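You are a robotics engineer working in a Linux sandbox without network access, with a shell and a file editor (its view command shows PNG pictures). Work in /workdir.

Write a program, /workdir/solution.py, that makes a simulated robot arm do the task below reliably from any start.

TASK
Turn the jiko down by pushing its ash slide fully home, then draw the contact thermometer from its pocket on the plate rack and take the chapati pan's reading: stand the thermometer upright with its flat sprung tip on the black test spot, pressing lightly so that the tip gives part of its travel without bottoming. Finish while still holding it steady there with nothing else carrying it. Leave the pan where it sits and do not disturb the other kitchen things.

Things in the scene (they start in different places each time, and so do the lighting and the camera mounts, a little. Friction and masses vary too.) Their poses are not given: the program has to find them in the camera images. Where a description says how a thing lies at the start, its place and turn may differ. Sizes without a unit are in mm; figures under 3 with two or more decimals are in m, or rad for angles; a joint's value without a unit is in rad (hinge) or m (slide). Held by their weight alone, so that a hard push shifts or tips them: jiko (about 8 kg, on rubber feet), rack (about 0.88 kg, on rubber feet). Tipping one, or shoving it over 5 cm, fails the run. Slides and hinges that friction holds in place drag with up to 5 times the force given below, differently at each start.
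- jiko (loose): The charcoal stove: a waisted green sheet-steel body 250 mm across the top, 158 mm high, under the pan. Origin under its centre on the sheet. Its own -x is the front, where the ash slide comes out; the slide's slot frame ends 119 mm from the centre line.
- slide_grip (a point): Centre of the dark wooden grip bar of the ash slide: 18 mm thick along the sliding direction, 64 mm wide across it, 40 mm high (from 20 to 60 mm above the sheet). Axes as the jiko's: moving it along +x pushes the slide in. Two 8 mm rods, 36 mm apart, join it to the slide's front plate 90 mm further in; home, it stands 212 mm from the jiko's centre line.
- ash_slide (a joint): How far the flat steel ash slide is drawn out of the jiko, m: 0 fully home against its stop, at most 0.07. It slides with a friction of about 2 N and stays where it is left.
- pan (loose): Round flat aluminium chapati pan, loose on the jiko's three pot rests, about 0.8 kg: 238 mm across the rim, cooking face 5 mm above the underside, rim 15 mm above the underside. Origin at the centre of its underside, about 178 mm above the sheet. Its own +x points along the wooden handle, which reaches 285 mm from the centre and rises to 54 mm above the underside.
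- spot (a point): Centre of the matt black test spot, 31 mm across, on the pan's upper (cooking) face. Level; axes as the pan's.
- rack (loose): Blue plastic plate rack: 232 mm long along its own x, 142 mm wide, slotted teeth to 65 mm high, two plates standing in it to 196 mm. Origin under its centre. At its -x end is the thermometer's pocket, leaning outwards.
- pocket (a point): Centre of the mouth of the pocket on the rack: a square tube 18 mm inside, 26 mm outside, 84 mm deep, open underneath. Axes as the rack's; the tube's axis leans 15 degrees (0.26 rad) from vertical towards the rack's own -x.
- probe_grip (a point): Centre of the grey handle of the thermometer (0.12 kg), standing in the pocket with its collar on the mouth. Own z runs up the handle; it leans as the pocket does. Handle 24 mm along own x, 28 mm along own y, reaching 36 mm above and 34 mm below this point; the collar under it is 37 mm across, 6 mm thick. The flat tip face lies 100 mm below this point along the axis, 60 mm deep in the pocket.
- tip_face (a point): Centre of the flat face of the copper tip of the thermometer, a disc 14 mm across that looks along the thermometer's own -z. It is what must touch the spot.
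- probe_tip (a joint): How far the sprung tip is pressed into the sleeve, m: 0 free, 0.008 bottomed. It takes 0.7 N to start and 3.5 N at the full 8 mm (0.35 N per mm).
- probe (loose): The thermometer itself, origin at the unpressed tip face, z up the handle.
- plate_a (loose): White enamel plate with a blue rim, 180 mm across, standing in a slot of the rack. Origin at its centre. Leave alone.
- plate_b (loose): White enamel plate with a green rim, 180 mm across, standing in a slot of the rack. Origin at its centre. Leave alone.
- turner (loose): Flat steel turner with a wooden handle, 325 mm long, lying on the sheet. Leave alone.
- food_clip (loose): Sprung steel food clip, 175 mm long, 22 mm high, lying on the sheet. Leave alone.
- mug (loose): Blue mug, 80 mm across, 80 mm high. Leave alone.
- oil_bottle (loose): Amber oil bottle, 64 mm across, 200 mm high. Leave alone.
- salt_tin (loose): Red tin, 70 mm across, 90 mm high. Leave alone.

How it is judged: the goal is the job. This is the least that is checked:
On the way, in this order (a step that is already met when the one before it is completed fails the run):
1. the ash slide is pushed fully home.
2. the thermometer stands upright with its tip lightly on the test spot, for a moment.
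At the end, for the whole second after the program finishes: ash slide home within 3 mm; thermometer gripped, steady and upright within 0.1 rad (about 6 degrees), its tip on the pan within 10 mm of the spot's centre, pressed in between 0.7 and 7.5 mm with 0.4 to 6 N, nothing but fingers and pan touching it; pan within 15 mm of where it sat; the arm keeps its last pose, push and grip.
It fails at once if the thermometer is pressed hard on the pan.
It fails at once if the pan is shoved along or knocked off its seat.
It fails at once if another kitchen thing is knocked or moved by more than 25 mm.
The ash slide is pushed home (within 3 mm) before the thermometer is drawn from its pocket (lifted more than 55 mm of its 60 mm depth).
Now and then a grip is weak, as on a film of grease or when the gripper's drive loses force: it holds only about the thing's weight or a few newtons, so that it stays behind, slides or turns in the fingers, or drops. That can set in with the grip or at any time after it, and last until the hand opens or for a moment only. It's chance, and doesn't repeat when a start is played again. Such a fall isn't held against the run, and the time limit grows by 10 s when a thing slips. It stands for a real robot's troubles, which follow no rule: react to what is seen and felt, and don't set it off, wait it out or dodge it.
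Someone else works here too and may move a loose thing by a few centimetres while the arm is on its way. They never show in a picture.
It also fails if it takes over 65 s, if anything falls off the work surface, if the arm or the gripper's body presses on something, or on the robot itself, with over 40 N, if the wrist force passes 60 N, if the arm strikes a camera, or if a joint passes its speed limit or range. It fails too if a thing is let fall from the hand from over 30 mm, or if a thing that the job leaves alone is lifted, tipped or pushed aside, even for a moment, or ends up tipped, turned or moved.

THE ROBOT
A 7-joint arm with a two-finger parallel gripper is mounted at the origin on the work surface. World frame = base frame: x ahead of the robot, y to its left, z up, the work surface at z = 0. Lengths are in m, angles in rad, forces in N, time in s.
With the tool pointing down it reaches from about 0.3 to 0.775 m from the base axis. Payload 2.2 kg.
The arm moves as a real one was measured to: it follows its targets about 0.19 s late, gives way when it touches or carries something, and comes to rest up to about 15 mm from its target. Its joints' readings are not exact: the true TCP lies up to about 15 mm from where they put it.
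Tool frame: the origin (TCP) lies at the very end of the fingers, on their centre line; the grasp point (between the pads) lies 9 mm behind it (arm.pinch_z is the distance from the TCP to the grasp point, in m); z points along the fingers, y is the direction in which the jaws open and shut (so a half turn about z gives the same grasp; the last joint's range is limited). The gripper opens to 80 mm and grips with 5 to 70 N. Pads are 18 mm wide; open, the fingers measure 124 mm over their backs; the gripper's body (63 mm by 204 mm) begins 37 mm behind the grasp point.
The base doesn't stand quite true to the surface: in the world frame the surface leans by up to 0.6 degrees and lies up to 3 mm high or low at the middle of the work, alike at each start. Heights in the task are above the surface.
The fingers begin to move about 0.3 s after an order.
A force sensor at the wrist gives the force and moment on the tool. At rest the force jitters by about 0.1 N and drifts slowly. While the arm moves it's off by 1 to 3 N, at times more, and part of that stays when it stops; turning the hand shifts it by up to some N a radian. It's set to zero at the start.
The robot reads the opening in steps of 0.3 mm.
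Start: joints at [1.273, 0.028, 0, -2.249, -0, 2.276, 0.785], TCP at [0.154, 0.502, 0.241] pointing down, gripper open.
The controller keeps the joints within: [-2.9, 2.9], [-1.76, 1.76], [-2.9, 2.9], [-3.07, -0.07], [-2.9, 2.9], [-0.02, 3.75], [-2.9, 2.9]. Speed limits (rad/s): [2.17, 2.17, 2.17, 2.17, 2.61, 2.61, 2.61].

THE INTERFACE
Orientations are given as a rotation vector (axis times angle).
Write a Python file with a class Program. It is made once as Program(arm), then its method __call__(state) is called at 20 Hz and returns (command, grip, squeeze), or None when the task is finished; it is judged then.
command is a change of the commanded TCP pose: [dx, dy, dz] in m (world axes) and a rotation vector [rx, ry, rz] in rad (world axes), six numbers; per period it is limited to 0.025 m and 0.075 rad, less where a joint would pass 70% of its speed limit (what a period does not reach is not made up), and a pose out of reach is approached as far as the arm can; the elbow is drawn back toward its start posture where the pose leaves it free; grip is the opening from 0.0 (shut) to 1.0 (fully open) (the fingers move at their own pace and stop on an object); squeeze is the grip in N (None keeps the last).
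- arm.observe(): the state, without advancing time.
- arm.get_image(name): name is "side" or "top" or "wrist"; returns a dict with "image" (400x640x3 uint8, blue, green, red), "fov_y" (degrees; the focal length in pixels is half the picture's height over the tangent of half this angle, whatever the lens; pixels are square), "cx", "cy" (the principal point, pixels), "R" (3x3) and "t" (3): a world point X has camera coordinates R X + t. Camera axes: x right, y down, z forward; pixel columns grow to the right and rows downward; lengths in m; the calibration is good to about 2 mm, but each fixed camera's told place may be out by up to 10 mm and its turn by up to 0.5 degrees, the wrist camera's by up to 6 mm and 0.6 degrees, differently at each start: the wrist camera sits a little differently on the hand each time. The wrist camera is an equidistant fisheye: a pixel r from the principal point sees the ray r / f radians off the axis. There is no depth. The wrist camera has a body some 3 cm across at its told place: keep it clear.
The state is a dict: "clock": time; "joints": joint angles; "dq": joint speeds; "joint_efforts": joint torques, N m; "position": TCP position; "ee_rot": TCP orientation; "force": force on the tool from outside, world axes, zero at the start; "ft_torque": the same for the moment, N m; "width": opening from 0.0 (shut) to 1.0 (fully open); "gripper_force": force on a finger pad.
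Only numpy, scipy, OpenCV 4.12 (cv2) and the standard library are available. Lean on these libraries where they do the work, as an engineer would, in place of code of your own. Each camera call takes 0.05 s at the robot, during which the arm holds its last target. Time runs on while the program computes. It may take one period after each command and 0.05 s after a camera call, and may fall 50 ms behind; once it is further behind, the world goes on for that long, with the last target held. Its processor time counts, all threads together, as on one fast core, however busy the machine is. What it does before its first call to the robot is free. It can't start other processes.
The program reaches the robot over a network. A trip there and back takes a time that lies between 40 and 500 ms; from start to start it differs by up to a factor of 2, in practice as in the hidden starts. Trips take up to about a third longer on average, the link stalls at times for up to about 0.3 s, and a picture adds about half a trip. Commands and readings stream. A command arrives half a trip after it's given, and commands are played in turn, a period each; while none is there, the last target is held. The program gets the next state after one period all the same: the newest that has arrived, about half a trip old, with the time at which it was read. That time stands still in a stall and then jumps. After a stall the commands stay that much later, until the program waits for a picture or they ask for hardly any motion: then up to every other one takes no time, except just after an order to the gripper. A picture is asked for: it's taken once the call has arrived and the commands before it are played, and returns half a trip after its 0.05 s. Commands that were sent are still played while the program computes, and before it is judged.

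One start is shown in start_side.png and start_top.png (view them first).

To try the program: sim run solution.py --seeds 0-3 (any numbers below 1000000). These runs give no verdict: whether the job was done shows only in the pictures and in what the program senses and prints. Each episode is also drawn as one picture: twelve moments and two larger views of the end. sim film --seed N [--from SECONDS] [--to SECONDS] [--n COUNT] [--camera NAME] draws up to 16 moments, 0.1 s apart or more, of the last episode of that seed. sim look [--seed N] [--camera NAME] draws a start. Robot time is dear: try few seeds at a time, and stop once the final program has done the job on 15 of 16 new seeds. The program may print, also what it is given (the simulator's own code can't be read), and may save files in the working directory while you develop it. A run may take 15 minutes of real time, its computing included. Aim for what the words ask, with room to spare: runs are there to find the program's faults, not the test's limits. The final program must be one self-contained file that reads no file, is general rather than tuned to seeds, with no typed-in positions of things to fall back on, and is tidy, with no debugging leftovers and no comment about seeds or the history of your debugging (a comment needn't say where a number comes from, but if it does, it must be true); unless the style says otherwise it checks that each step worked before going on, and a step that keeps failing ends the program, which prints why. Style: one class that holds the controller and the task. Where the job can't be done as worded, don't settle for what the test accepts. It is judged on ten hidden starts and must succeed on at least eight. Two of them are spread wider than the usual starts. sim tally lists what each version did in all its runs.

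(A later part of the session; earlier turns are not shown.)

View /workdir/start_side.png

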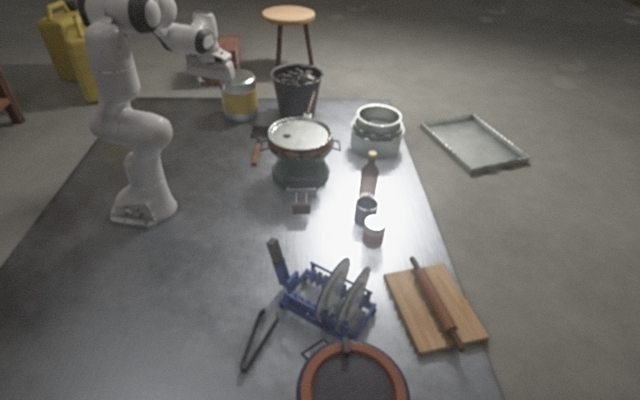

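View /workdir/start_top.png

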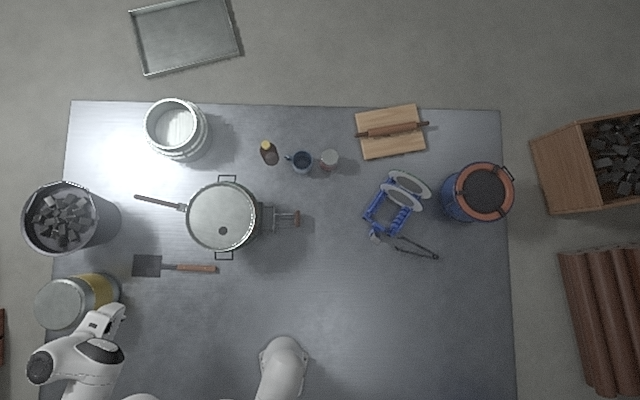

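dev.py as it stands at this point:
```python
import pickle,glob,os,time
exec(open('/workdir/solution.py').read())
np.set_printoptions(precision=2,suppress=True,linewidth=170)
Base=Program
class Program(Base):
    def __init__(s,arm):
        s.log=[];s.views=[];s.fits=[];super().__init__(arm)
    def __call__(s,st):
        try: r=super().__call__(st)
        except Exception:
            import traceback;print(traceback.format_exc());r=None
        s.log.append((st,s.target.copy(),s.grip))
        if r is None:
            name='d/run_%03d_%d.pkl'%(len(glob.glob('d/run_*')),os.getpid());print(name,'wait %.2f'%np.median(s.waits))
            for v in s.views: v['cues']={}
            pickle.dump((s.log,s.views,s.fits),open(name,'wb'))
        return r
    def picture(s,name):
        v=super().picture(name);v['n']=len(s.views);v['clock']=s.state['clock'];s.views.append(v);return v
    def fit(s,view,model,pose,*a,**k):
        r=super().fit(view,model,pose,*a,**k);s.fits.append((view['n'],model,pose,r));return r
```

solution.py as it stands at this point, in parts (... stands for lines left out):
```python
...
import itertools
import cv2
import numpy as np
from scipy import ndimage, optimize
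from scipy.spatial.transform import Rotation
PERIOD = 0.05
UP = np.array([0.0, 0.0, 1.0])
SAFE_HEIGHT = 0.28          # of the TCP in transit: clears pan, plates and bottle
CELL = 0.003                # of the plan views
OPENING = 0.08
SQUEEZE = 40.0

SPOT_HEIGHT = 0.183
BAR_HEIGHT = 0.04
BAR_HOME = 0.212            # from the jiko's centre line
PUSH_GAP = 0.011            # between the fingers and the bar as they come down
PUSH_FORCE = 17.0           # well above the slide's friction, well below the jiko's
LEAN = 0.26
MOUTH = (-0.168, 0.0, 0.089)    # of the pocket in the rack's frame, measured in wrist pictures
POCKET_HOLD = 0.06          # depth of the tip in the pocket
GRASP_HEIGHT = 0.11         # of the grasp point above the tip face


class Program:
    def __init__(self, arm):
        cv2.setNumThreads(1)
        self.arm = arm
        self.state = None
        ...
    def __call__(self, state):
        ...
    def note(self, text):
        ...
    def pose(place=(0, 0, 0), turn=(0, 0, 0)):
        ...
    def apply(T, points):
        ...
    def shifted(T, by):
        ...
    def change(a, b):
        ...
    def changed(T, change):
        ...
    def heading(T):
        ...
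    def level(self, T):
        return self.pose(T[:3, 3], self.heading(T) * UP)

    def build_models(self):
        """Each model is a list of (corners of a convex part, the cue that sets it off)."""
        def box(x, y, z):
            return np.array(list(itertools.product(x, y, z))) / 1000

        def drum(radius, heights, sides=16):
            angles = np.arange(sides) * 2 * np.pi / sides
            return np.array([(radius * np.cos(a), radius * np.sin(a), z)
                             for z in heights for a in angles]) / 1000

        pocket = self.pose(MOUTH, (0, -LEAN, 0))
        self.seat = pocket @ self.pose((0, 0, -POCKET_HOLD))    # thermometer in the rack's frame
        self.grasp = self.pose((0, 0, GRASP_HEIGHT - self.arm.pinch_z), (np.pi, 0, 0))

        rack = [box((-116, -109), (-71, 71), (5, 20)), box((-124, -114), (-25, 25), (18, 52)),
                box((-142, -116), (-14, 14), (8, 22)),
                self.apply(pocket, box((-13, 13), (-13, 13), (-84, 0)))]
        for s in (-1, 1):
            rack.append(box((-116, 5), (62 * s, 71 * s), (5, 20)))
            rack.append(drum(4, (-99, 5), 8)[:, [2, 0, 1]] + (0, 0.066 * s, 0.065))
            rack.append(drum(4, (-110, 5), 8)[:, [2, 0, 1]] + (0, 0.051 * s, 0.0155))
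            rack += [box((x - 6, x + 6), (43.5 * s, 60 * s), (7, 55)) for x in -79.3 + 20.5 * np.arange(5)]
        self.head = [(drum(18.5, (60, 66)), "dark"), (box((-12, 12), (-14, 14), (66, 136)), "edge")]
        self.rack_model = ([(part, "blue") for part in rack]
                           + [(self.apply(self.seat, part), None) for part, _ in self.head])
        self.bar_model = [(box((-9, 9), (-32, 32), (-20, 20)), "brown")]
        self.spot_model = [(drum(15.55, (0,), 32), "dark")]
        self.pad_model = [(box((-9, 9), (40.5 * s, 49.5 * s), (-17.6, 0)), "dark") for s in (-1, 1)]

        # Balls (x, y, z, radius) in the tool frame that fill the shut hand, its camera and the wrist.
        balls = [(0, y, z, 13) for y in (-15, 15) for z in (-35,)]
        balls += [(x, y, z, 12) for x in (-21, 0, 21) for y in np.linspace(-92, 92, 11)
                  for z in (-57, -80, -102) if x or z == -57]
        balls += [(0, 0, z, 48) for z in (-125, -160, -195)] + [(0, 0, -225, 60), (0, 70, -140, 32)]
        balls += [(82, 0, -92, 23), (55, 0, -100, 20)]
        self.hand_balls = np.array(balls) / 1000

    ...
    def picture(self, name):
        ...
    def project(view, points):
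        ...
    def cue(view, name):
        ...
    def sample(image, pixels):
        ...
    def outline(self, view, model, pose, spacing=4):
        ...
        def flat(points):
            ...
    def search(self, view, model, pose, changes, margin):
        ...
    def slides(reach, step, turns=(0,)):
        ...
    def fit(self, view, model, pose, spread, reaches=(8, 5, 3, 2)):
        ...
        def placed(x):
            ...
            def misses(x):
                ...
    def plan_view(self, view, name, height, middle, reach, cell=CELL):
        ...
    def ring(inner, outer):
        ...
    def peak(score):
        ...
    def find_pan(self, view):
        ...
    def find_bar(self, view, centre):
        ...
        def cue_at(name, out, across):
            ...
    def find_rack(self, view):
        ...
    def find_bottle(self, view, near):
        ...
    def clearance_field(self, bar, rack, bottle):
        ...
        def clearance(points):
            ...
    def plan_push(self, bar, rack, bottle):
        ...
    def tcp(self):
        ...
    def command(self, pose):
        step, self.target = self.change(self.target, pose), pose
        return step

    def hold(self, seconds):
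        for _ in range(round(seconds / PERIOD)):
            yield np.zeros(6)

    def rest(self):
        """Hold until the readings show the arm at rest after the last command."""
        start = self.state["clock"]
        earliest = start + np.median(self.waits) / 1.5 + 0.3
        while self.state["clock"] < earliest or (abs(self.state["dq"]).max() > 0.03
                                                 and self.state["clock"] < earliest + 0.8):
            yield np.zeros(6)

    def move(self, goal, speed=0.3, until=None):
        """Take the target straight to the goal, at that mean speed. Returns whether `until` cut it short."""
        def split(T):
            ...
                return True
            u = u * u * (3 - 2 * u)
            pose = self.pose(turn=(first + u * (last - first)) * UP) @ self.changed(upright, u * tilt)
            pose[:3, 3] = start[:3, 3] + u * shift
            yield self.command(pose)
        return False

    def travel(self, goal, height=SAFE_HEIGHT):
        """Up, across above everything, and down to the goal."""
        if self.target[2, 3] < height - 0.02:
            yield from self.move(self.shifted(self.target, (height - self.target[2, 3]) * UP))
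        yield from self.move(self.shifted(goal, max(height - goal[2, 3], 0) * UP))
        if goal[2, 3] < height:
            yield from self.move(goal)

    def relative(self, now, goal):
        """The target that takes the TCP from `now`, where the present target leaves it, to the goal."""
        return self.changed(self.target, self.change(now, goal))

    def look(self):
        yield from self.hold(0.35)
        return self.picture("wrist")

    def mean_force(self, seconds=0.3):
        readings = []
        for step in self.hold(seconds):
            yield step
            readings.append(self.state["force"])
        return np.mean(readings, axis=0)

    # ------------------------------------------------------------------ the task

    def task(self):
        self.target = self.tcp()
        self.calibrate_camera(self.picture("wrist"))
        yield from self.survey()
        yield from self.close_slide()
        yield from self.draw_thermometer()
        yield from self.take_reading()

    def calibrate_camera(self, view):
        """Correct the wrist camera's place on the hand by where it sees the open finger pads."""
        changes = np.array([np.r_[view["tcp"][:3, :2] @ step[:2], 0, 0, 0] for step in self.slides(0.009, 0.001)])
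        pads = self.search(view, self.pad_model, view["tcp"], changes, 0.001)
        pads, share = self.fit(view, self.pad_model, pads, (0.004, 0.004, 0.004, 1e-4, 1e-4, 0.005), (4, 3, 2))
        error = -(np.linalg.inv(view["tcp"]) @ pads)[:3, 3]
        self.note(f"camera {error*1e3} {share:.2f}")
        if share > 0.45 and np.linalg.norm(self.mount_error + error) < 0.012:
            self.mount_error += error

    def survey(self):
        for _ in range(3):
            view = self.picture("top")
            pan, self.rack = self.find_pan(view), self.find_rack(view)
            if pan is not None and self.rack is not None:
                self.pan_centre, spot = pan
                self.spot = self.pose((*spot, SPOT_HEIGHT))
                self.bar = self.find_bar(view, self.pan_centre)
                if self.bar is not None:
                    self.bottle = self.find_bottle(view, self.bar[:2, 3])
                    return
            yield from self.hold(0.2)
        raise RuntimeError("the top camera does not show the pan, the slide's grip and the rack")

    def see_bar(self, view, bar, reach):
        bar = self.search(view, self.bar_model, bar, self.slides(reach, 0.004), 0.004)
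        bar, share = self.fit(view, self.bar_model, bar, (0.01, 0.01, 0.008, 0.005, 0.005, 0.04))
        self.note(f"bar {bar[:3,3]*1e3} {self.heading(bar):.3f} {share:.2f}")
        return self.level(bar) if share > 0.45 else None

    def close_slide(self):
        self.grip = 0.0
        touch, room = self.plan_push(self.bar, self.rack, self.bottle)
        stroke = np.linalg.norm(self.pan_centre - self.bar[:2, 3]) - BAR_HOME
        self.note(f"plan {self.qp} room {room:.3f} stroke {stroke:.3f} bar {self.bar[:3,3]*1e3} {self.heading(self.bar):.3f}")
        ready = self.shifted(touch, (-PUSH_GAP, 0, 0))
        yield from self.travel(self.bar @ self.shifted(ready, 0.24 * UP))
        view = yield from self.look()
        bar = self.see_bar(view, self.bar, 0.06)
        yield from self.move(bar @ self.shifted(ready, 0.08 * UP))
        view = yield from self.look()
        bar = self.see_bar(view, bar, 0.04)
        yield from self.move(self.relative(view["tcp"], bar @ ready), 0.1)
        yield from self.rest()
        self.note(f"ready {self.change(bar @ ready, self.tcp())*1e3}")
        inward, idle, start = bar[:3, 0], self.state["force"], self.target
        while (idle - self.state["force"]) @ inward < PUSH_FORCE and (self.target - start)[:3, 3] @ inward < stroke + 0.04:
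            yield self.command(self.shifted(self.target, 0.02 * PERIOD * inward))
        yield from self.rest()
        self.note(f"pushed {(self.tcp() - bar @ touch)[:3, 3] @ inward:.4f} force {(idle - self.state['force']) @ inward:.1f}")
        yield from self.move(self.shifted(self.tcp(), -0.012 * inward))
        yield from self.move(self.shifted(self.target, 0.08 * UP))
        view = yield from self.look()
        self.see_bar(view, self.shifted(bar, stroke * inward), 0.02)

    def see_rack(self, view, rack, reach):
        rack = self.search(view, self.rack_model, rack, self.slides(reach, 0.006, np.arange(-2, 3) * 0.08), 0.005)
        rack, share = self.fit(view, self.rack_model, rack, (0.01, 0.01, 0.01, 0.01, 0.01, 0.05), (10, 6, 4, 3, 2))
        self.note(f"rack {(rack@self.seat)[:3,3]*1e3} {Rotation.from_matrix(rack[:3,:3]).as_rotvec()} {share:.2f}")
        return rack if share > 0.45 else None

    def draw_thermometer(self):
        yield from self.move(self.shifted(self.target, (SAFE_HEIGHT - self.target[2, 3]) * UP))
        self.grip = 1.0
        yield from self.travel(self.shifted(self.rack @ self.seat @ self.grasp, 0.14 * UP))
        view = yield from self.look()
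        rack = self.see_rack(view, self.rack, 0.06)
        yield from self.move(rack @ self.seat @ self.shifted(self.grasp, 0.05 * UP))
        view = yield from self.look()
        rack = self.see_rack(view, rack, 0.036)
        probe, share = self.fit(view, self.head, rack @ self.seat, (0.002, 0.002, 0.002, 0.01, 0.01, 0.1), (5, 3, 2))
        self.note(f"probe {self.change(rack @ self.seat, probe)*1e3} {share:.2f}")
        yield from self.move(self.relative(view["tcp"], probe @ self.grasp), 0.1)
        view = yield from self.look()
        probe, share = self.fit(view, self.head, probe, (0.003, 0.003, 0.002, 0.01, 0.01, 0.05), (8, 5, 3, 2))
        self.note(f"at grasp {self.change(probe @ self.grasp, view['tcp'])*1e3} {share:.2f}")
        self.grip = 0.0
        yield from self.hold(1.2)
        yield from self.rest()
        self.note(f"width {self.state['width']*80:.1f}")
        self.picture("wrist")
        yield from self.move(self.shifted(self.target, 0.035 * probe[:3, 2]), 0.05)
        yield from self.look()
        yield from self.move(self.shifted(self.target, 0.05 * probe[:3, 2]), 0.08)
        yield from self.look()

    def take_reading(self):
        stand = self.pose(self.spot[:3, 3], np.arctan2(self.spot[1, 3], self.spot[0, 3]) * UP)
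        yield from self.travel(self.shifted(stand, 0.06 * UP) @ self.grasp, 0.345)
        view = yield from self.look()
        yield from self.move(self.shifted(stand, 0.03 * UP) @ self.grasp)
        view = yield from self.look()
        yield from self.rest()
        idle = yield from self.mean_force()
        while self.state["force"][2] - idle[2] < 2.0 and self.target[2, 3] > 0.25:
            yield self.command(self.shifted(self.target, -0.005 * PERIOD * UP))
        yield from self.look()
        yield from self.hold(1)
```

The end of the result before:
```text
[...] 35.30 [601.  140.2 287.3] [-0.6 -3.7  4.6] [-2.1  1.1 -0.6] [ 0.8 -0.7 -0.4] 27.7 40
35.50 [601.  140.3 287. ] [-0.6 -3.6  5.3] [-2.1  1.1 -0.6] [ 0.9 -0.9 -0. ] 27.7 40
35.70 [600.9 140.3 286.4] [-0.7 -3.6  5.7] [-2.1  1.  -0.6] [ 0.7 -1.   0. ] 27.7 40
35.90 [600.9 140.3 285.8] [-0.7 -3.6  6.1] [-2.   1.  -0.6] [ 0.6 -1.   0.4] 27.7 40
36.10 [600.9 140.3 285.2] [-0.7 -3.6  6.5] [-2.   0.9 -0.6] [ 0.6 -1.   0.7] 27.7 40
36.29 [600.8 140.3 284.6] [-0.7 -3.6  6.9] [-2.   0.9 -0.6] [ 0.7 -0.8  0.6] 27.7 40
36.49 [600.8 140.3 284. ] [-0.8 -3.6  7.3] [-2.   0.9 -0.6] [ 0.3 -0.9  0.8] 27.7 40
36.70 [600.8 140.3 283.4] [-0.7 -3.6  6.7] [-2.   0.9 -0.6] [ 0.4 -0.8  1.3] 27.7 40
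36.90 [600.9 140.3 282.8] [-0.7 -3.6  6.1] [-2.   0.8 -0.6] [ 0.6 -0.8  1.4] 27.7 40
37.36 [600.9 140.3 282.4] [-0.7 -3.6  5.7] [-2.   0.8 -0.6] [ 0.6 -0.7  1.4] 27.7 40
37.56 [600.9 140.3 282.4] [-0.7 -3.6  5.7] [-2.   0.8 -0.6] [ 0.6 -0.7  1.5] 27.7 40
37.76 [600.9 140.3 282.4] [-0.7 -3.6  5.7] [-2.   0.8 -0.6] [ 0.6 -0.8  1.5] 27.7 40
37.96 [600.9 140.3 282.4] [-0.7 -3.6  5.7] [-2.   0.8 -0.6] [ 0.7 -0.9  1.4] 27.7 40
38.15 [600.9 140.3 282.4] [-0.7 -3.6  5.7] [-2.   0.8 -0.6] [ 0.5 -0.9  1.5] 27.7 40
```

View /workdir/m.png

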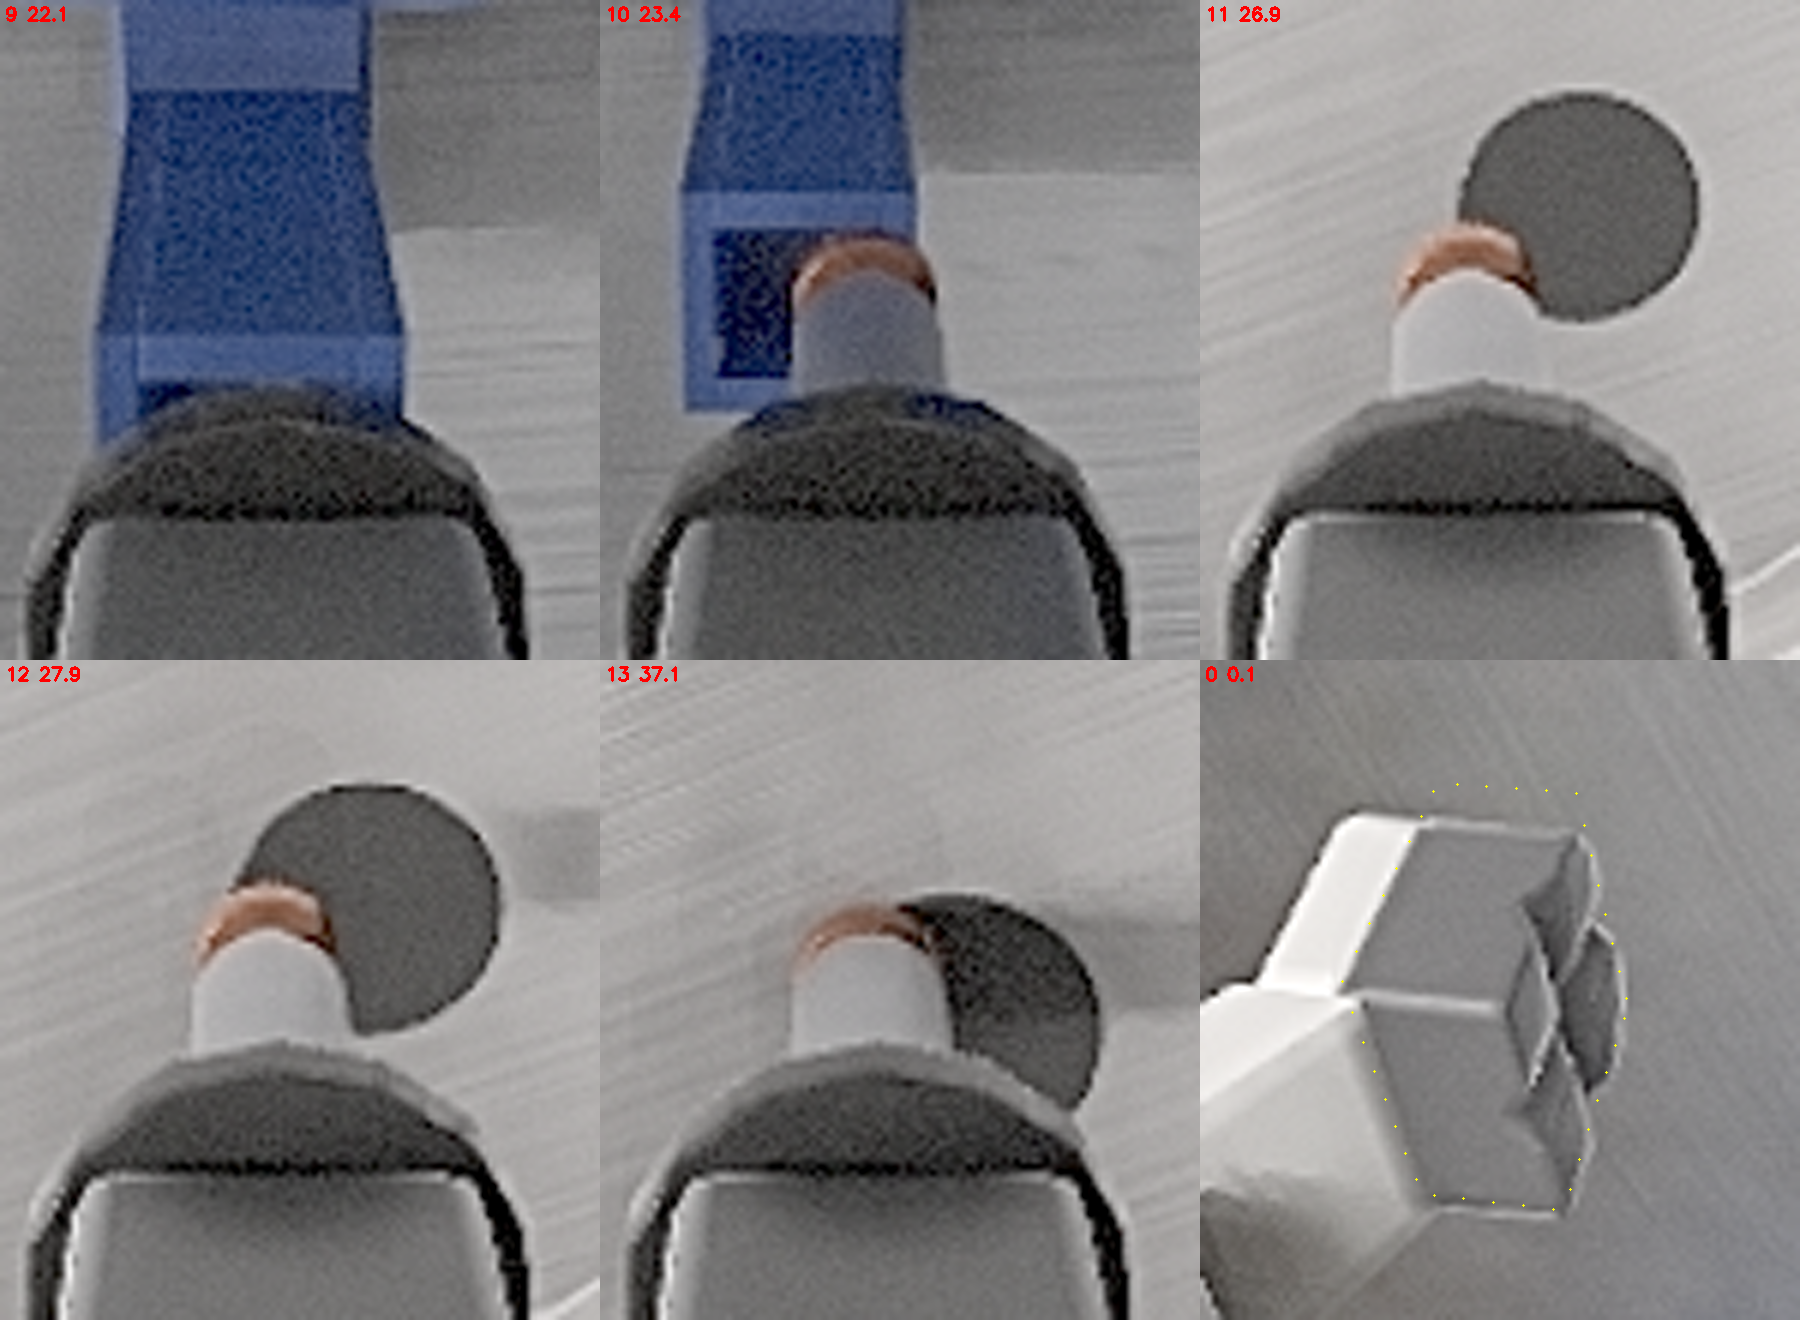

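```bash
cd /workdir; python3 - <<'E'
s=open('solution.py').read()
s=s.replace('''        def drum(radius''','''        def block(x, y, z, bevel):
            sizes = np.array([x, y, z], float)
            less = np.sort(sizes) + (bevel, -bevel)
            return np.vstack([box(*np.where(np.arange(3)[:, None] == k, sizes, less)) for k in range(3)])

        def drum(radius''')
s=s.replace('''        self.head = [(drum(18.5, (60, 66)), "dark"), (box((-12, 12), (-14, 14), (66, 136)), "edge")]
''','''        self.head = [(drum(18.5, (60, 66), 12), "dark"), (block((-12, 12), (-14, 14), (65, 136), 1.5), "edge")]
        self.probe_model = [(drum(7, (0, 9)), "brown"), (drum(7, (9, 60)), None)] + self.head
''')
s=s.replace('''[(box((-9, 9), (-32, 32), (-20, 20)), "brown")]''','''[(block((-9, 9), (-32, 32), (-20, 20), 2), "brown")]''')
s=s.replace('''[(box((-9, 9), (40.5 * s, 49.5 * s), (-17.6, 0)), "dark") for s in (-1, 1)]''','''[(box((-8.5, 8.5), (40.8 * s, 49.5 * s), (-17.3, -0.5)), "edge") for s in (-1, 1)]''')
s=s.replace("PUSH_FORCE = 17.0 ","PUSH_FORCE = 15.0 ")
s=s.replace("GRASP_HEIGHT = 0.11         # of the grasp point above the tip face\n","""GRASP_HEIGHT = 0.108        # of the grasp point above the tip face
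PRESS = 2.1                 # N on the tip: half of its travel
PRESS_RATE = 220.0          # N per m of commanded descent: the tip's spring and the arm's give in series
""")
s=s.replace('''    def rest(self):
        """Hold until the readings show the arm at rest after the last command."""
        start = self.state["clock"]
        earliest = start + np.median(self.waits) / 1.5 + 0.3
''','''    def delay(self):
        """From a command to the reading that shows its effect."""
        return np.median(self.waits) / 1.5 + 0.25

    def rest(self):
        """Hold until the readings show the arm at rest after the last command."""
        earliest = self.state["clock"] + self.delay()
''')
s=s.replace('''    def look(self):
        yield from self.hold(0.35)''','''    def bump(self, limit):
        """A test of whether the wrist force has since changed by more than the limit."""
        idle = self.state["force"]
        return lambda: np.linalg.norm(self.state["force"] - idle) > limit

    def look(self):
        yield from self.hold(0.45)''')
s=s.replace('''    def travel(self, goal, height=SAFE_HEIGHT):
        """Up, across above everything, and down to the goal."""
        if self.target[2, 3] < height - 0.02:
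            yield from self.move(self.shifted(self.target, (height - self.target[2, 3]) * UP))
''','''    def rise(self, height=SAFE_HEIGHT):
        if self.target[2, 3] < height - 0.01:
            yield from self.move(self.shifted(self.target, (height - self.target[2, 3]) * UP))

    def travel(self, goal, height=SAFE_HEIGHT):
        """Up, across above everything, and down to the goal."""
        yield from self.rise(height)
''')
s=s[:s.index("    # ------------------------------------------------------------------ the task")]
s+='''    # ------------------------------------------------------------------ the task

    def task(self):
        self.target = self.tcp()
        self.calibrate_camera(self.picture("wrist"))
        yield from self.persist(self.survey)
        yield from self.persist(self.close_slide)
        self.note("ash slide home")
        yield from self.persist(self.draw_thermometer)
        self.note("thermometer drawn")
        yield from self.persist(self.take_reading)

    def persist(self, step, tries=4):
        """Repeat a step, which returns what went wrong or None, until it has worked."""
        for _ in range(tries):
            trouble = yield from step()
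            if trouble is None:
                return
            self.note(trouble)
        raise RuntimeError(f"{step.__name__} failed {tries} times: {trouble}")

    def calibrate_camera(self, view):
        """Correct the wrist camera's place on the hand by where it sees the open finger pads."""
        changes = np.array([np.r_[view["tcp"][:3, :2] @ step[:2], 0, 0, 0] for step in self.slides(0.009, 0.001)])
        pads = self.search(view, self.pad_model, view["tcp"], changes, 0.001)
        pads, share = self.fit(view, self.pad_model, pads, (0.004, 0.004, 0.004, 1e-4, 1e-4, 0.005), (5, 3, 2))
        error = -(np.linalg.inv(view["tcp"]) @ pads)[:3, 3]
        self.note(f"camera {error*1e3} {share:.2f}")#D
        if share > 0.45 and np.linalg.norm(error) < 0.012:
            self.mount_error += error

    def survey(self):
        yield from self.hold(0.1)
        view = self.picture("top")
        pan, self.rack = self.find_pan(view), self.find_rack(view)
        if pan is None or self.rack is None:
            return "the top camera does not show the pan and the rack"
        self.pan_centre, spot = pan
        self.spot = self.pose((*spot, SPOT_HEIGHT))
        self.bar = self.find_bar(view, self.pan_centre)
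        if self.bar is None:
            return "the top camera does not show the slide's grip"
        self.bottle = self.find_bottle(view, self.bar[:2, 3])

    # ------------------------------------------------------------------ the ash slide

    def see_bar(self, view, bar, reach):
        bar = self.search(view, self.bar_model, bar, self.slides(reach, 0.004, (-0.1, 0, 0.1)), 0.004)
        bar, share = self.fit(view, self.bar_model, bar, (0.01, 0.01, 0.008, 0.005, 0.005, 0.04))
        self.note(f"bar {bar[:3,3]*1e3} {self.heading(bar):.3f} {share:.2f}")#D
        return self.level(bar) if share > 0.55 else None

    def close_slide(self):
        """Come down behind the grip bar with shut fingers and push until the slide stops."""
        self.grip = 0.0
        touch, room = self.plan_push(self.bar, self.rack, self.bottle)
        stroke = np.linalg.norm(self.pan_centre - self.bar[:2, 3]) - BAR_HOME
        self.note(f"plan {self.qp} room {room:.3f} stroke {stroke:.3f} bar {self.bar[:3,3]*1e3} {self.heading(self.bar):.3f}")#D
        ready = self.shifted(touch, (-PUSH_GAP, 0, 0))
        yield from self.travel(self.bar @ self.shifted(ready, 0.24 * UP))
        bar = self.see_bar((yield from self.look()), self.bar, 0.064)
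        if bar is None:
            return "the wrist camera does not find the slide's grip"
        yield from self.move(bar @ self.shifted(ready, 0.08 * UP), until=self.bump(7))
        view = yield from self.look()
        bar = self.see_bar(view, bar, 0.048)
        if bar is None:
            return "the wrist camera has lost the slide's grip"
        if np.linalg.norm(self.change(view["tcp"], bar @ ready)[:2]) > 0.015:
            yield from self.move(self.relative(view["tcp"], bar @ self.shifted(ready, 0.08 * UP)))
            view = yield from self.look()
        yield from self.move(self.relative(view["tcp"], bar @ ready), 0.1, self.bump(7))
        yield from self.rest()
        self.note(f"ready {self.change(bar @ ready, self.tcp())*1e3}")#D
        if self.tcp()[2, 3] - (bar @ ready)[2, 3] > 0.012:
            return "the fingers did not get down behind the slide's grip"

        # The arm is soft: its target has to lead the fingers by centimetres to build up the force.
        inward, idle, start = bar[:3, 0], self.state["force"], self.target
        for lead in PUSH_GAP + stroke + np.arange(0.04, 0.1, 0.015):
            yield from self.move(self.shifted(start, lead * inward), 0.06, self.bump(PUSH_FORCE + 5))
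            yield from self.rest()
            force = (idle - (yield from self.mean_force(0.15))) @ inward
            self.note(f"pushed {(self.tcp() - bar @ touch)[:3, 3] @ inward:.4f} force {force:.1f} {self.state['force']-idle}")#D
            if force > PUSH_FORCE:
                break
        pushed = (self.tcp() - bar @ touch)[:3, 3] @ inward
        yield from self.move(self.shifted(start, pushed * inward))
        yield from self.hold(0.15)
        yield from self.move(self.shifted(self.target, 0.09 * UP))
        after = self.see_bar((yield from self.look()), self.shifted(bar, pushed * inward), 0.04)
        if after is None:
            return "the wrist camera does not find the slide's grip after the push"
        moved = (after - bar)[:3, 3] @ inward
        self.note(f"moved {moved:.4f}")#D
        if force < PUSH_FORCE or abs(moved - pushed) > 0.012 or moved < stroke - 0.015:
            self.bar = self.shifted(self.bar, moved * inward)
            return f"the slide went in {1000 * moved:.0f} mm but is not known to be at its stop"

    # ------------------------------------------------------------------ the thermometer

    def see_rack(self, view, rack, reach):
        rack = self.search(view, self.rack_model, rack, self.slides(reach, 0.006, np.arange(-3, 4) * 0.08), 0.005)
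        rack, share = self.fit(view, self.rack_model, rack, (0.01, 0.01, 0.01, 0.01, 0.01, 0.05), (10, 6, 4, 3, 2))
        self.note(f"rack {(rack@self.seat)[:3,3]*1e3} {Rotation.from_matrix(rack[:3,:3]).as_rotvec()} {share:.2f}")#D
        return rack if share > 0.5 else None

    def see_held(self, view):
        """The thermometer's pose, which may have slid along or turned about the pads. Updates self.held."""
        spread = (0.004, 0.001, 0.004, 0.01, 0.03, 0.01)
        guess = view["tcp"] @ self.held
        probe, share = self.fit(view, self.probe_model, guess, spread, (6, 4, 3, 2))
        if share < 0.75:
            pivot = self.apply(view["tcp"], (0, 0, -self.arm.pinch_z))
            changes = []
            for angle in np.arange(-0.6, 0.61, 0.05):
                turn = Rotation.from_rotvec(angle * view["tcp"][:3, 1])
                slips = np.array(list(itertools.product(np.arange(-2, 3) * 0.003, [0], np.arange(-12, 10) * 0.003)))
                places = pivot + turn.apply(self.apply(guess, slips) - pivot) - guess[:3, 3]
                changes.append(np.c_[places, np.tile(turn.as_rotvec(), (len(places), 1))])
            guess = self.search(view, self.probe_model, guess, np.vstack(changes), 0.002)
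            probe, share = max((probe, share), self.fit(view, self.probe_model, guess, spread), key=lambda fit: fit[1])
        self.note(f"held {self.change(np.linalg.inv(self.grasp), np.linalg.inv(view['tcp']) @ probe)*1e3} {share:.2f}")#D
        if share < 0.45 or not self.holding():
            return None
        self.held = np.linalg.inv(view["tcp"]) @ probe
        return probe

    def holding(self):
        return 0.02 < self.state["width"] * OPENING < 0.033

    def close_hand(self):
        self.grip = 0.0
        limit = self.state["clock"] + 2.5
        while self.state["gripper_force"] < 2 and self.state["width"] > 0.1 and self.state["clock"] < limit:
            yield np.zeros(6)
        yield from self.hold(0.15)

    def open_hand(self):
        self.grip = 1.0
        limit = self.state["clock"] + 2.5
        while self.state["width"] < 0.8 and self.state["clock"] < limit:
            yield np.zeros(6)

    def draw_thermometer(self):
        """Grip the handle end-on and pull it out along the pocket."""
        yield from self.rise()
        self.grip = 1.0
        yield from self.travel(self.shifted(self.rack @ self.seat @ self.grasp, 0.14 * UP))
        rack = self.see_rack((yield from self.look()), self.rack, 0.066)
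        if rack is None:
            return "the wrist camera does not find the rack"
        standoff = self.seat @ self.shifted(self.grasp, 0.05 * UP)
        yield from self.move(rack @ standoff)
        view = yield from self.look()
        rack = self.see_rack(view, rack, 0.048)
        if rack is None:
            return "the wrist camera has lost the rack"
        self.rack = self.level(rack)
        if np.linalg.norm(self.change(view["tcp"], rack @ standoff)[:2]) > 0.016:
            return "the rack is not where it was"
        probe, share = self.fit(view, self.head, rack @ self.seat, (0.002, 0.002, 0.002, 0.01, 0.01, 0.1), (5, 3, 2))
        self.note(f"probe {self.change(rack @ self.seat, probe)*1e3} {share:.2f}")#D
        if share < 0.45:
            return "the thermometer is not in its pocket"

        axis = probe[:3, 2]
        for _ in range(3):
            yield from self.move(self.relative(view["tcp"], probe @ self.grasp), 0.1, self.bump(5))
            view = yield from self.look()
            probe, share = self.fit(view, self.head, probe, (0.003, 0.003, 0.002, 0.01, 0.01, 0.05), (10, 6, 3, 2))
            miss = (np.linalg.inv(probe @ self.grasp) @ view["tcp"])[:3, 3]
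            self.note(f"at grasp {miss*1e3} {share:.2f}")#D
            if share < 0.45 or (abs(miss) < (0.005, 0.0035, 0.005)).all():
                break
        if share < 0.45 or abs(miss).max() > 0.007:
            yield from self.move(self.shifted(self.target, 0.05 * axis))
            return "the fingers are not around the handle"
        self.held = np.linalg.inv(view["tcp"]) @ probe
        self.held[1, 3] = 0
        yield from self.close_hand()

        # The grip is checked while the pocket would still catch the thermometer.
        gripped, depth = self.target, self.held[2, 3]
        yield from self.move(self.shifted(gripped, 0.04 * axis), 0.05)
        view = yield from self.look()
        if self.see_held(view) is None or self.held[2, 3] - depth > 0.005:
            if self.holding():
                yield from self.move(self.shifted(gripped, (self.held[2, 3] - depth) * axis), 0.05, self.bump(5))
            yield from self.open_hand()
            yield from self.move(self.shifted(gripped, 0.05 * axis))
            return "the thermometer slipped in the fingers"
        yield from self.move(self.shifted(gripped, 0.095 * axis), 0.08)

    # ------------------------------------------------------------------ the reading

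    def see_spot(self, view, probe, reach):
        """The spot's pose, with the thermometer hiding part of it."""
        def model():
            return self.spot_model + [(self.apply(np.linalg.inv(spot) @ probe, part), None)
                                      for part, _ in self.probe_model]

        spot = self.spot
        spot = self.search(view, self.spot_model, spot, self.slides(reach, 0.003), 0.003)
        for reaches in ((6, 4), (3, 2)):
            spot, share = self.fit(view, model(), spot, (0.01, 0.01, 0.006, 1e-4, 1e-4, 1e-4), reaches)
        self.note(f"spot {spot[:3,3]*1e3} {share:.2f}")#D
        return spot if share > 0.6 else None

    def standing(self, height):
        """The TCP pose that holds the thermometer upright with its tip at that height over the spot."""
        facing = np.arctan2(self.spot[1, 3], self.spot[0, 3])
        return self.pose(self.spot[:3, 3] + height * UP, facing * UP) @ np.linalg.inv(self.held)

    def sight(self, reach):
        """Look at tip and spot: the TCP pose, the tip's offset from the spot and its tilt, or None."""
        view = yield from self.look()
        probe = self.see_held(view)
        spot = None if probe is None else self.see_spot(view, probe, reach)
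        if spot is None:
            return None
        self.spot = spot
        self.note(f"offset {(probe - spot)[:3, 3]*1e3} tilt {np.arccos(probe[2, 2]):.3f}")#D
        return view["tcp"], (probe - spot)[:3, 3], np.arccos(min(probe[2, 2], 1))

    def take_reading(self):
        """Line the tip up over the spot, lower it until the spring gives, and check the result."""
        over = self.standing(0.05)
        if np.linalg.norm(self.change(self.target, over)[:2]) > 0.05:
            yield from self.travel(over, over[2, 3])
        else:
            yield from self.move(over)
        for tries in range(5):
            seen = yield from self.sight(0.066 if tries == 0 else 0.045)
            if seen is None:
                return "the wrist camera does not show the thermometer and the spot"
            tcp, offset, tilt = seen
            if offset[2] < 0.02 and np.linalg.norm(offset[:2]) < 0.003 + 0.001 * tries and tilt < 0.04:
                break
            yield from self.move(self.relative(tcp, self.standing(0.011)), 0.1)
        else:
            return "the tip does not line up with the spot"
        if offset[2] < 0.004:
            return "the tip is too low to weigh the hand's load"

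        idle = (yield from self.mean_force(0.4))[2]
        speed, floor, forces = 0.007, self.target[2, 3] - offset[2] - 0.025, [0.0] * 3
        enough = max(PRESS - PRESS_RATE * speed * (self.delay() + 0.1), 0.8)
        while np.mean(forces[-3:]) < enough and self.target[2, 3] > floor:
            yield self.command(self.shifted(self.target, -speed * PERIOD * UP))
            forces.append(self.state["force"][2] - idle)
        for _ in range(4):
            yield from self.rest()
            force = (yield from self.mean_force())[2] - idle
            self.note(f"force {force:.2f}")#D
            if abs(force - PRESS) < 0.5 or not self.holding():
                break
            yield from self.move(self.shifted(self.target, np.clip((force - PRESS) / PRESS_RATE, -0.005, 0.01) * UP))

        seen = yield from self.sight(0.012)
        force = (yield from self.mean_force())[2] - idle
        if seen is None:
            return "the wrist camera does not show the tip on the spot"
        _, offset, tilt = seen
        report = (f"tip {1000 * np.linalg.norm(offset[:2]):.1f} mm from the spot's centre, "
                  f"tilt {tilt:.3f} rad, pressed with {force:.1f} N")
        if np.linalg.norm(offset[:2]) > 0.0065 or tilt > 0.065 or not 1.2 < force < 3.0 or not self.holding():
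            return f"not good enough: {report}"
        self.note(f"holding the reading: {report}")
'''
open('solution.py','w').write(s)
E
sim run dev.py --seeds 1-4
```

```text
seed 1: ran (9.52 s, 0.78 s of it while the program computed)
  peaks (forces smoothed over 0.04 s; joint_speed as a share of its limit): {'wrist_N': 0.96, 'joint_speed': 0.29}
  printed:
      0.1 s  camera [4.11 4.77 0.15] 0.84
      0.4 s  plan (array([-75.,  20.,  10.]), np.float64(0.015)) room 0.023 stroke 0.039 bar [558.79 -63.31  40.  ] 1.902
      5.0 s  bar [568.1  -85.22  33.71] 1.878 0.53
      5.0 s  the wrist camera does not find the slide's grip
      5.0 s  plan (array([-75.,  20.,  10.]), np.float64(0.015)) room 0.023 stroke 0.039 bar [558.79 -63.31  40.  ] 1.902
      6.1 s  bar [568.43 -85.07  33.73] 1.879 0.53
      6.1 s  the wrist camera does not find the slide's grip
      6.1 s  plan (array([-75.,  20.,  10.]), np.float64(0.015)) room 0.023 stroke 0.039 bar [558.79 -63.31  40.  ] 1.902
      7.1 s  bar [568.29 -84.89  32.79] 1.878 0.53
      7.1 s  the wrist camera does not find the slide's grip
      7.1 s  plan (array([-75.,  20.,  10.]), np.float64(0.015)) room 0.023 stroke 0.039 bar [558.79 -63.31  40.  ] 1.902
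      8.2 s  bar [568.16 -85.23  33.55] 1.878 0.51
      8.2 s  the wrist camera does not find the slide's grip
    Stopped at 8.0 s: close_slide failed 4 times: the wrist camera does not find the slide's grip
    d/run_001_8279.pkl wait 0.18
seed 2: ran (32.9 s, 0.73 s of it while the program computed)
  peaks (forces smoothed over 0.04 s; joint_speed as a share of its limit): {'wrist_N': 20.17, 'joint_speed': 0.34}
  printed:
      0.1 s  camera [ 6.27 -0.31 -0.8 ] 0.78
      0.4 s  plan (array([15., 10., 20.]), np.float64(0.0)) room 0.023 stroke 0.030 bar [589.2  -94.88  40.  ] 1.588
      4.6 s  bar [ 571.43 -106.88   20.99] 1.587 0.95
      6.1 s  bar [ 577.41 -101.92   37.49] 1.599 0.82
      7.9 s  ready [  1.52   0.43   6.72   7.29 -19.11   8.79]
     10.0 s  pushed 0.0348 force 13.7 [  0.06 -13.47   0.98]
     11.7 s  pushed 0.0354 force 19.7 [  0.67 -19.74  -0.43]
     13.6 s  bar [574.6  -64.33  19.43] 1.601 0.64
     13.6 s  moved 0.0377
     13.6 s  ash slide home
     16.4 s  rack [ 392.07 -345.42   43.21] [-0.02 -0.01 -0.42] 0.75
     17.7 s  rack [ 396.25 -341.62   45.17] [-0.02  0.   -0.41] 0.81
     17.7 s  probe [  0.87  -0.6   -1.55  -4.17 -11.13  -2.74] 0.95
     19.2 s  at grasp [-3.21 -0.2  -0.35] 0.96
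     21.7 s  held [  0.26   0.69  -0.82  -9.39 -36.15  -6.42] 0.84
     22.4 s  thermometer drawn
     25.4 s  held [  3.18   0.74  -2.08  -9.94 -11.19  -6.64] 0.90
     25.4 s  spot [537.11 118.03 185.89] 1.00
     25.4 s  offset [ 6.   17.94 43.61] tilt 0.041
     26.4 s  held [ 4.71  0.67 -3.12 -9.51  2.73 -7.64] 0.88
     26.4 s  spot [536.54 119.05 185.42] 1.00
     26.4 s  offset [ 0.69 -0.23 13.96] tilt 0.009
     30.4 s  force 1.90
     31.2 s  held [  3.58   0.71  -2.61 -10.    -9.03  -7.44] 0.90
     31.2 s  spot [536.37 119.61 185.62] 1.00
     31.2 s  offset [-2.45 -1.61  0.78] tilt 0.027
     31.5 s  holding the reading: tip 2.9 mm from the spot's centre, tilt 0.027 rad, pressed with 1.9 N
    d/run_004_8281.pkl wait 0.18
seed 3: ran (32.0 s, 0.69 s of it while the program computed)
  peaks (forces smoothed over 0.04 s; joint_speed as a share of its limit): {'wrist_N': 19.22, 'joint_speed': 0.37}
  printed:
      0.1 s  camera [0.35 0.38 1.53] 0.82
      0.3 s  plan (array([ 0., 10., 20.]), np.float64(0.0)) room 0.024 stroke 0.036 bar [595.62 -59.11  40.  ] 1.466
      4.4 s  bar [589.72 -64.07  27.27] 1.475 0.88
      5.8 s  bar [590.1  -57.39  34.  ] 1.498 0.91
      7.8 s  ready [  1.44   0.52   6.03   8.71 -15.67   5.07]
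     10.6 s  pushed 0.0345 force 16.7 [ -2.97 -16.5    1.77]
     12.5 s  bar [595.34 -23.71  32.79] 1.504 0.90
     12.5 s  moved 0.0340
     12.5 s  ash slide home
     15.3 s  rack [ 398.42 -307.37   44.66] [-0.01  0.   -0.64] 0.73
     16.6 s  rack [ 401.72 -304.69   46.11] [-0.01  0.01 -0.64] 0.77
     16.6 s  probe [ -1.09   0.92  -2.07  -3.69  -9.99 -10.59] 0.96
     17.9 s  at grasp [-1.9   0.89 -1.03] 0.93
     20.4 s  held [  0.11  -0.9    0.94   9.42 -20.49  -6.52] 0.87
     21.1 s  thermometer drawn
     24.1 s  held [ 2.04 -1.19  0.36 10.89 -2.51 -7.12] 0.88
     24.1 s  spot [578.51 176.19 184.04] 1.00
     24.1 s  offset [-6.35  7.14 44.35] tilt 0.034
     25.1 s  held [ 3.01 -1.24 -0.36 11.66  5.62 -7.57] 0.81
     25.1 s  spot [578.52 177.18 186.19] 1.00
     25.1 s  offset [-4.46 -3.   10.08] tilt 0.013
     25.8 s  held [ 3.11 -1.28 -0.31 11.61  7.86 -7.93] 0.82
     25.8 s  spot [578.46 177.06 186.34] 1.00
     25.8 s  offset [-1.24 -1.4  12.71] tilt 0.008
     29.7 s  force 2.01
     30.3 s  held [ 2.2  -1.25 -0.28 11.98 -1.71 -7.79] 0.86
     30.3 s  spot [578.43 177.61 187.37] 0.97
     30.3 s  offset [ 3.61 -5.31 -1.55] tilt 0.032
     30.6 s  holding the reading: tip 6.4 mm from the spot's centre, tilt 0.032 rad, pressed with 2.1 N
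    d/run_003_8284.pkl wait 0.14
seed 4: ran (33.24 s, 0.67 s of it while the program computed)
  peaks (forces smoothed over 0.04 s; joint_speed as a share of its limit): {'wrist_N': 18.98, 'joint_speed': 0.52}
  printed:
      0.1 s  camera [-3.92  2.76 -1.16] 0.58
      0.3 s  plan (array([75., 10.,  0.]), np.float64(0.0)) room 0.003 stroke 0.054 bar [ 612.59 -115.76   40.  ] 1.326
      4.7 s  bar [ 619.36 -137.65   29.29] 1.354 0.69
      6.1 s  bar [ 620.89 -129.2    35.42] 1.376 0.62
      8.0 s  ready [-0.66  0.29  2.68  6.63 -0.38 16.32]
     10.4 s  pushed 0.0648 force 12.8 [ -3.16 -12.43   0.47]
     11.2 s  pushed 0.0650 force 18.7 [ -6.7  -17.75   2.25]
     13.0 s  bar [634.45 -74.3   34.56] 1.371 0.65
     13.0 s  moved 0.0565
     13.0 s  ash slide home
     16.6 s  rack [ 424.36 -210.66   40.04] [-0.01  0.01 -0.48] 0.75
     17.9 s  rack [ 427.02 -207.04   41.76] [-0.01  0.02 -0.47] 0.80
     17.9 s  probe [ -0.47   0.44  -2.81  -3.96 -18.84 -13.24] 0.97
     19.1 s  at grasp [ 0.32  2.06 -2.81] 0.94
     21.6 s  held [ -1.82  -1.88   3.42  39.57 -12.11 -28.8 ] 0.75
     22.3 s  thermometer drawn
     25.0 s  held [ -0.29  -2.53   1.59  45.03   3.59 -27.67] 0.82
     25.0 s  spot [635.56 150.09 182.06] 1.00
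     25.0 s  offset [-8.76 15.21 46.45] tilt 0.032
     26.1 s  held [  0.72  -2.59   0.57  46.49  10.43 -29.47] 0.81
     26.1 s  spot [634.49 150.97 182.67] 1.00
     26.1 s  offset [-4.1  -3.   12.44] tilt 0.016
     26.8 s  held [  1.    -2.74   0.43  48.21  13.98 -33.04] 0.83
     26.8 s  spot [634.45 150.91 182.56] 1.00
     26.8 s  offset [ 0.16 -2.19 14.03] tilt 0.012
     31.0 s  force 1.81
     31.6 s  held [ -0.56  -2.67   0.43  47.73  -0.21 -31.91] 0.85
     31.6 s  spot [633.87 151.44 182.34] 0.96
     31.6 s  offset [ 4.02 -4.69 -1.11] tilt 0.027
     31.9 s  holding the reading: tip 6.2 mm from the spot's centre, tilt 0.027 rad, pressed with 1.8 N
    d/run_002_8285.pkl wait 0.13
seed 1 drawn, picture: /workdir/pics/film_8_1.png
seed 2 drawn, picture: /workdir/pics/film_8_2.png
seed 3 drawn, picture: /workdir/pics/film_8_3.png
seed 4 drawn, picture: /workdir/pics/film_8_4.png
4 run
```

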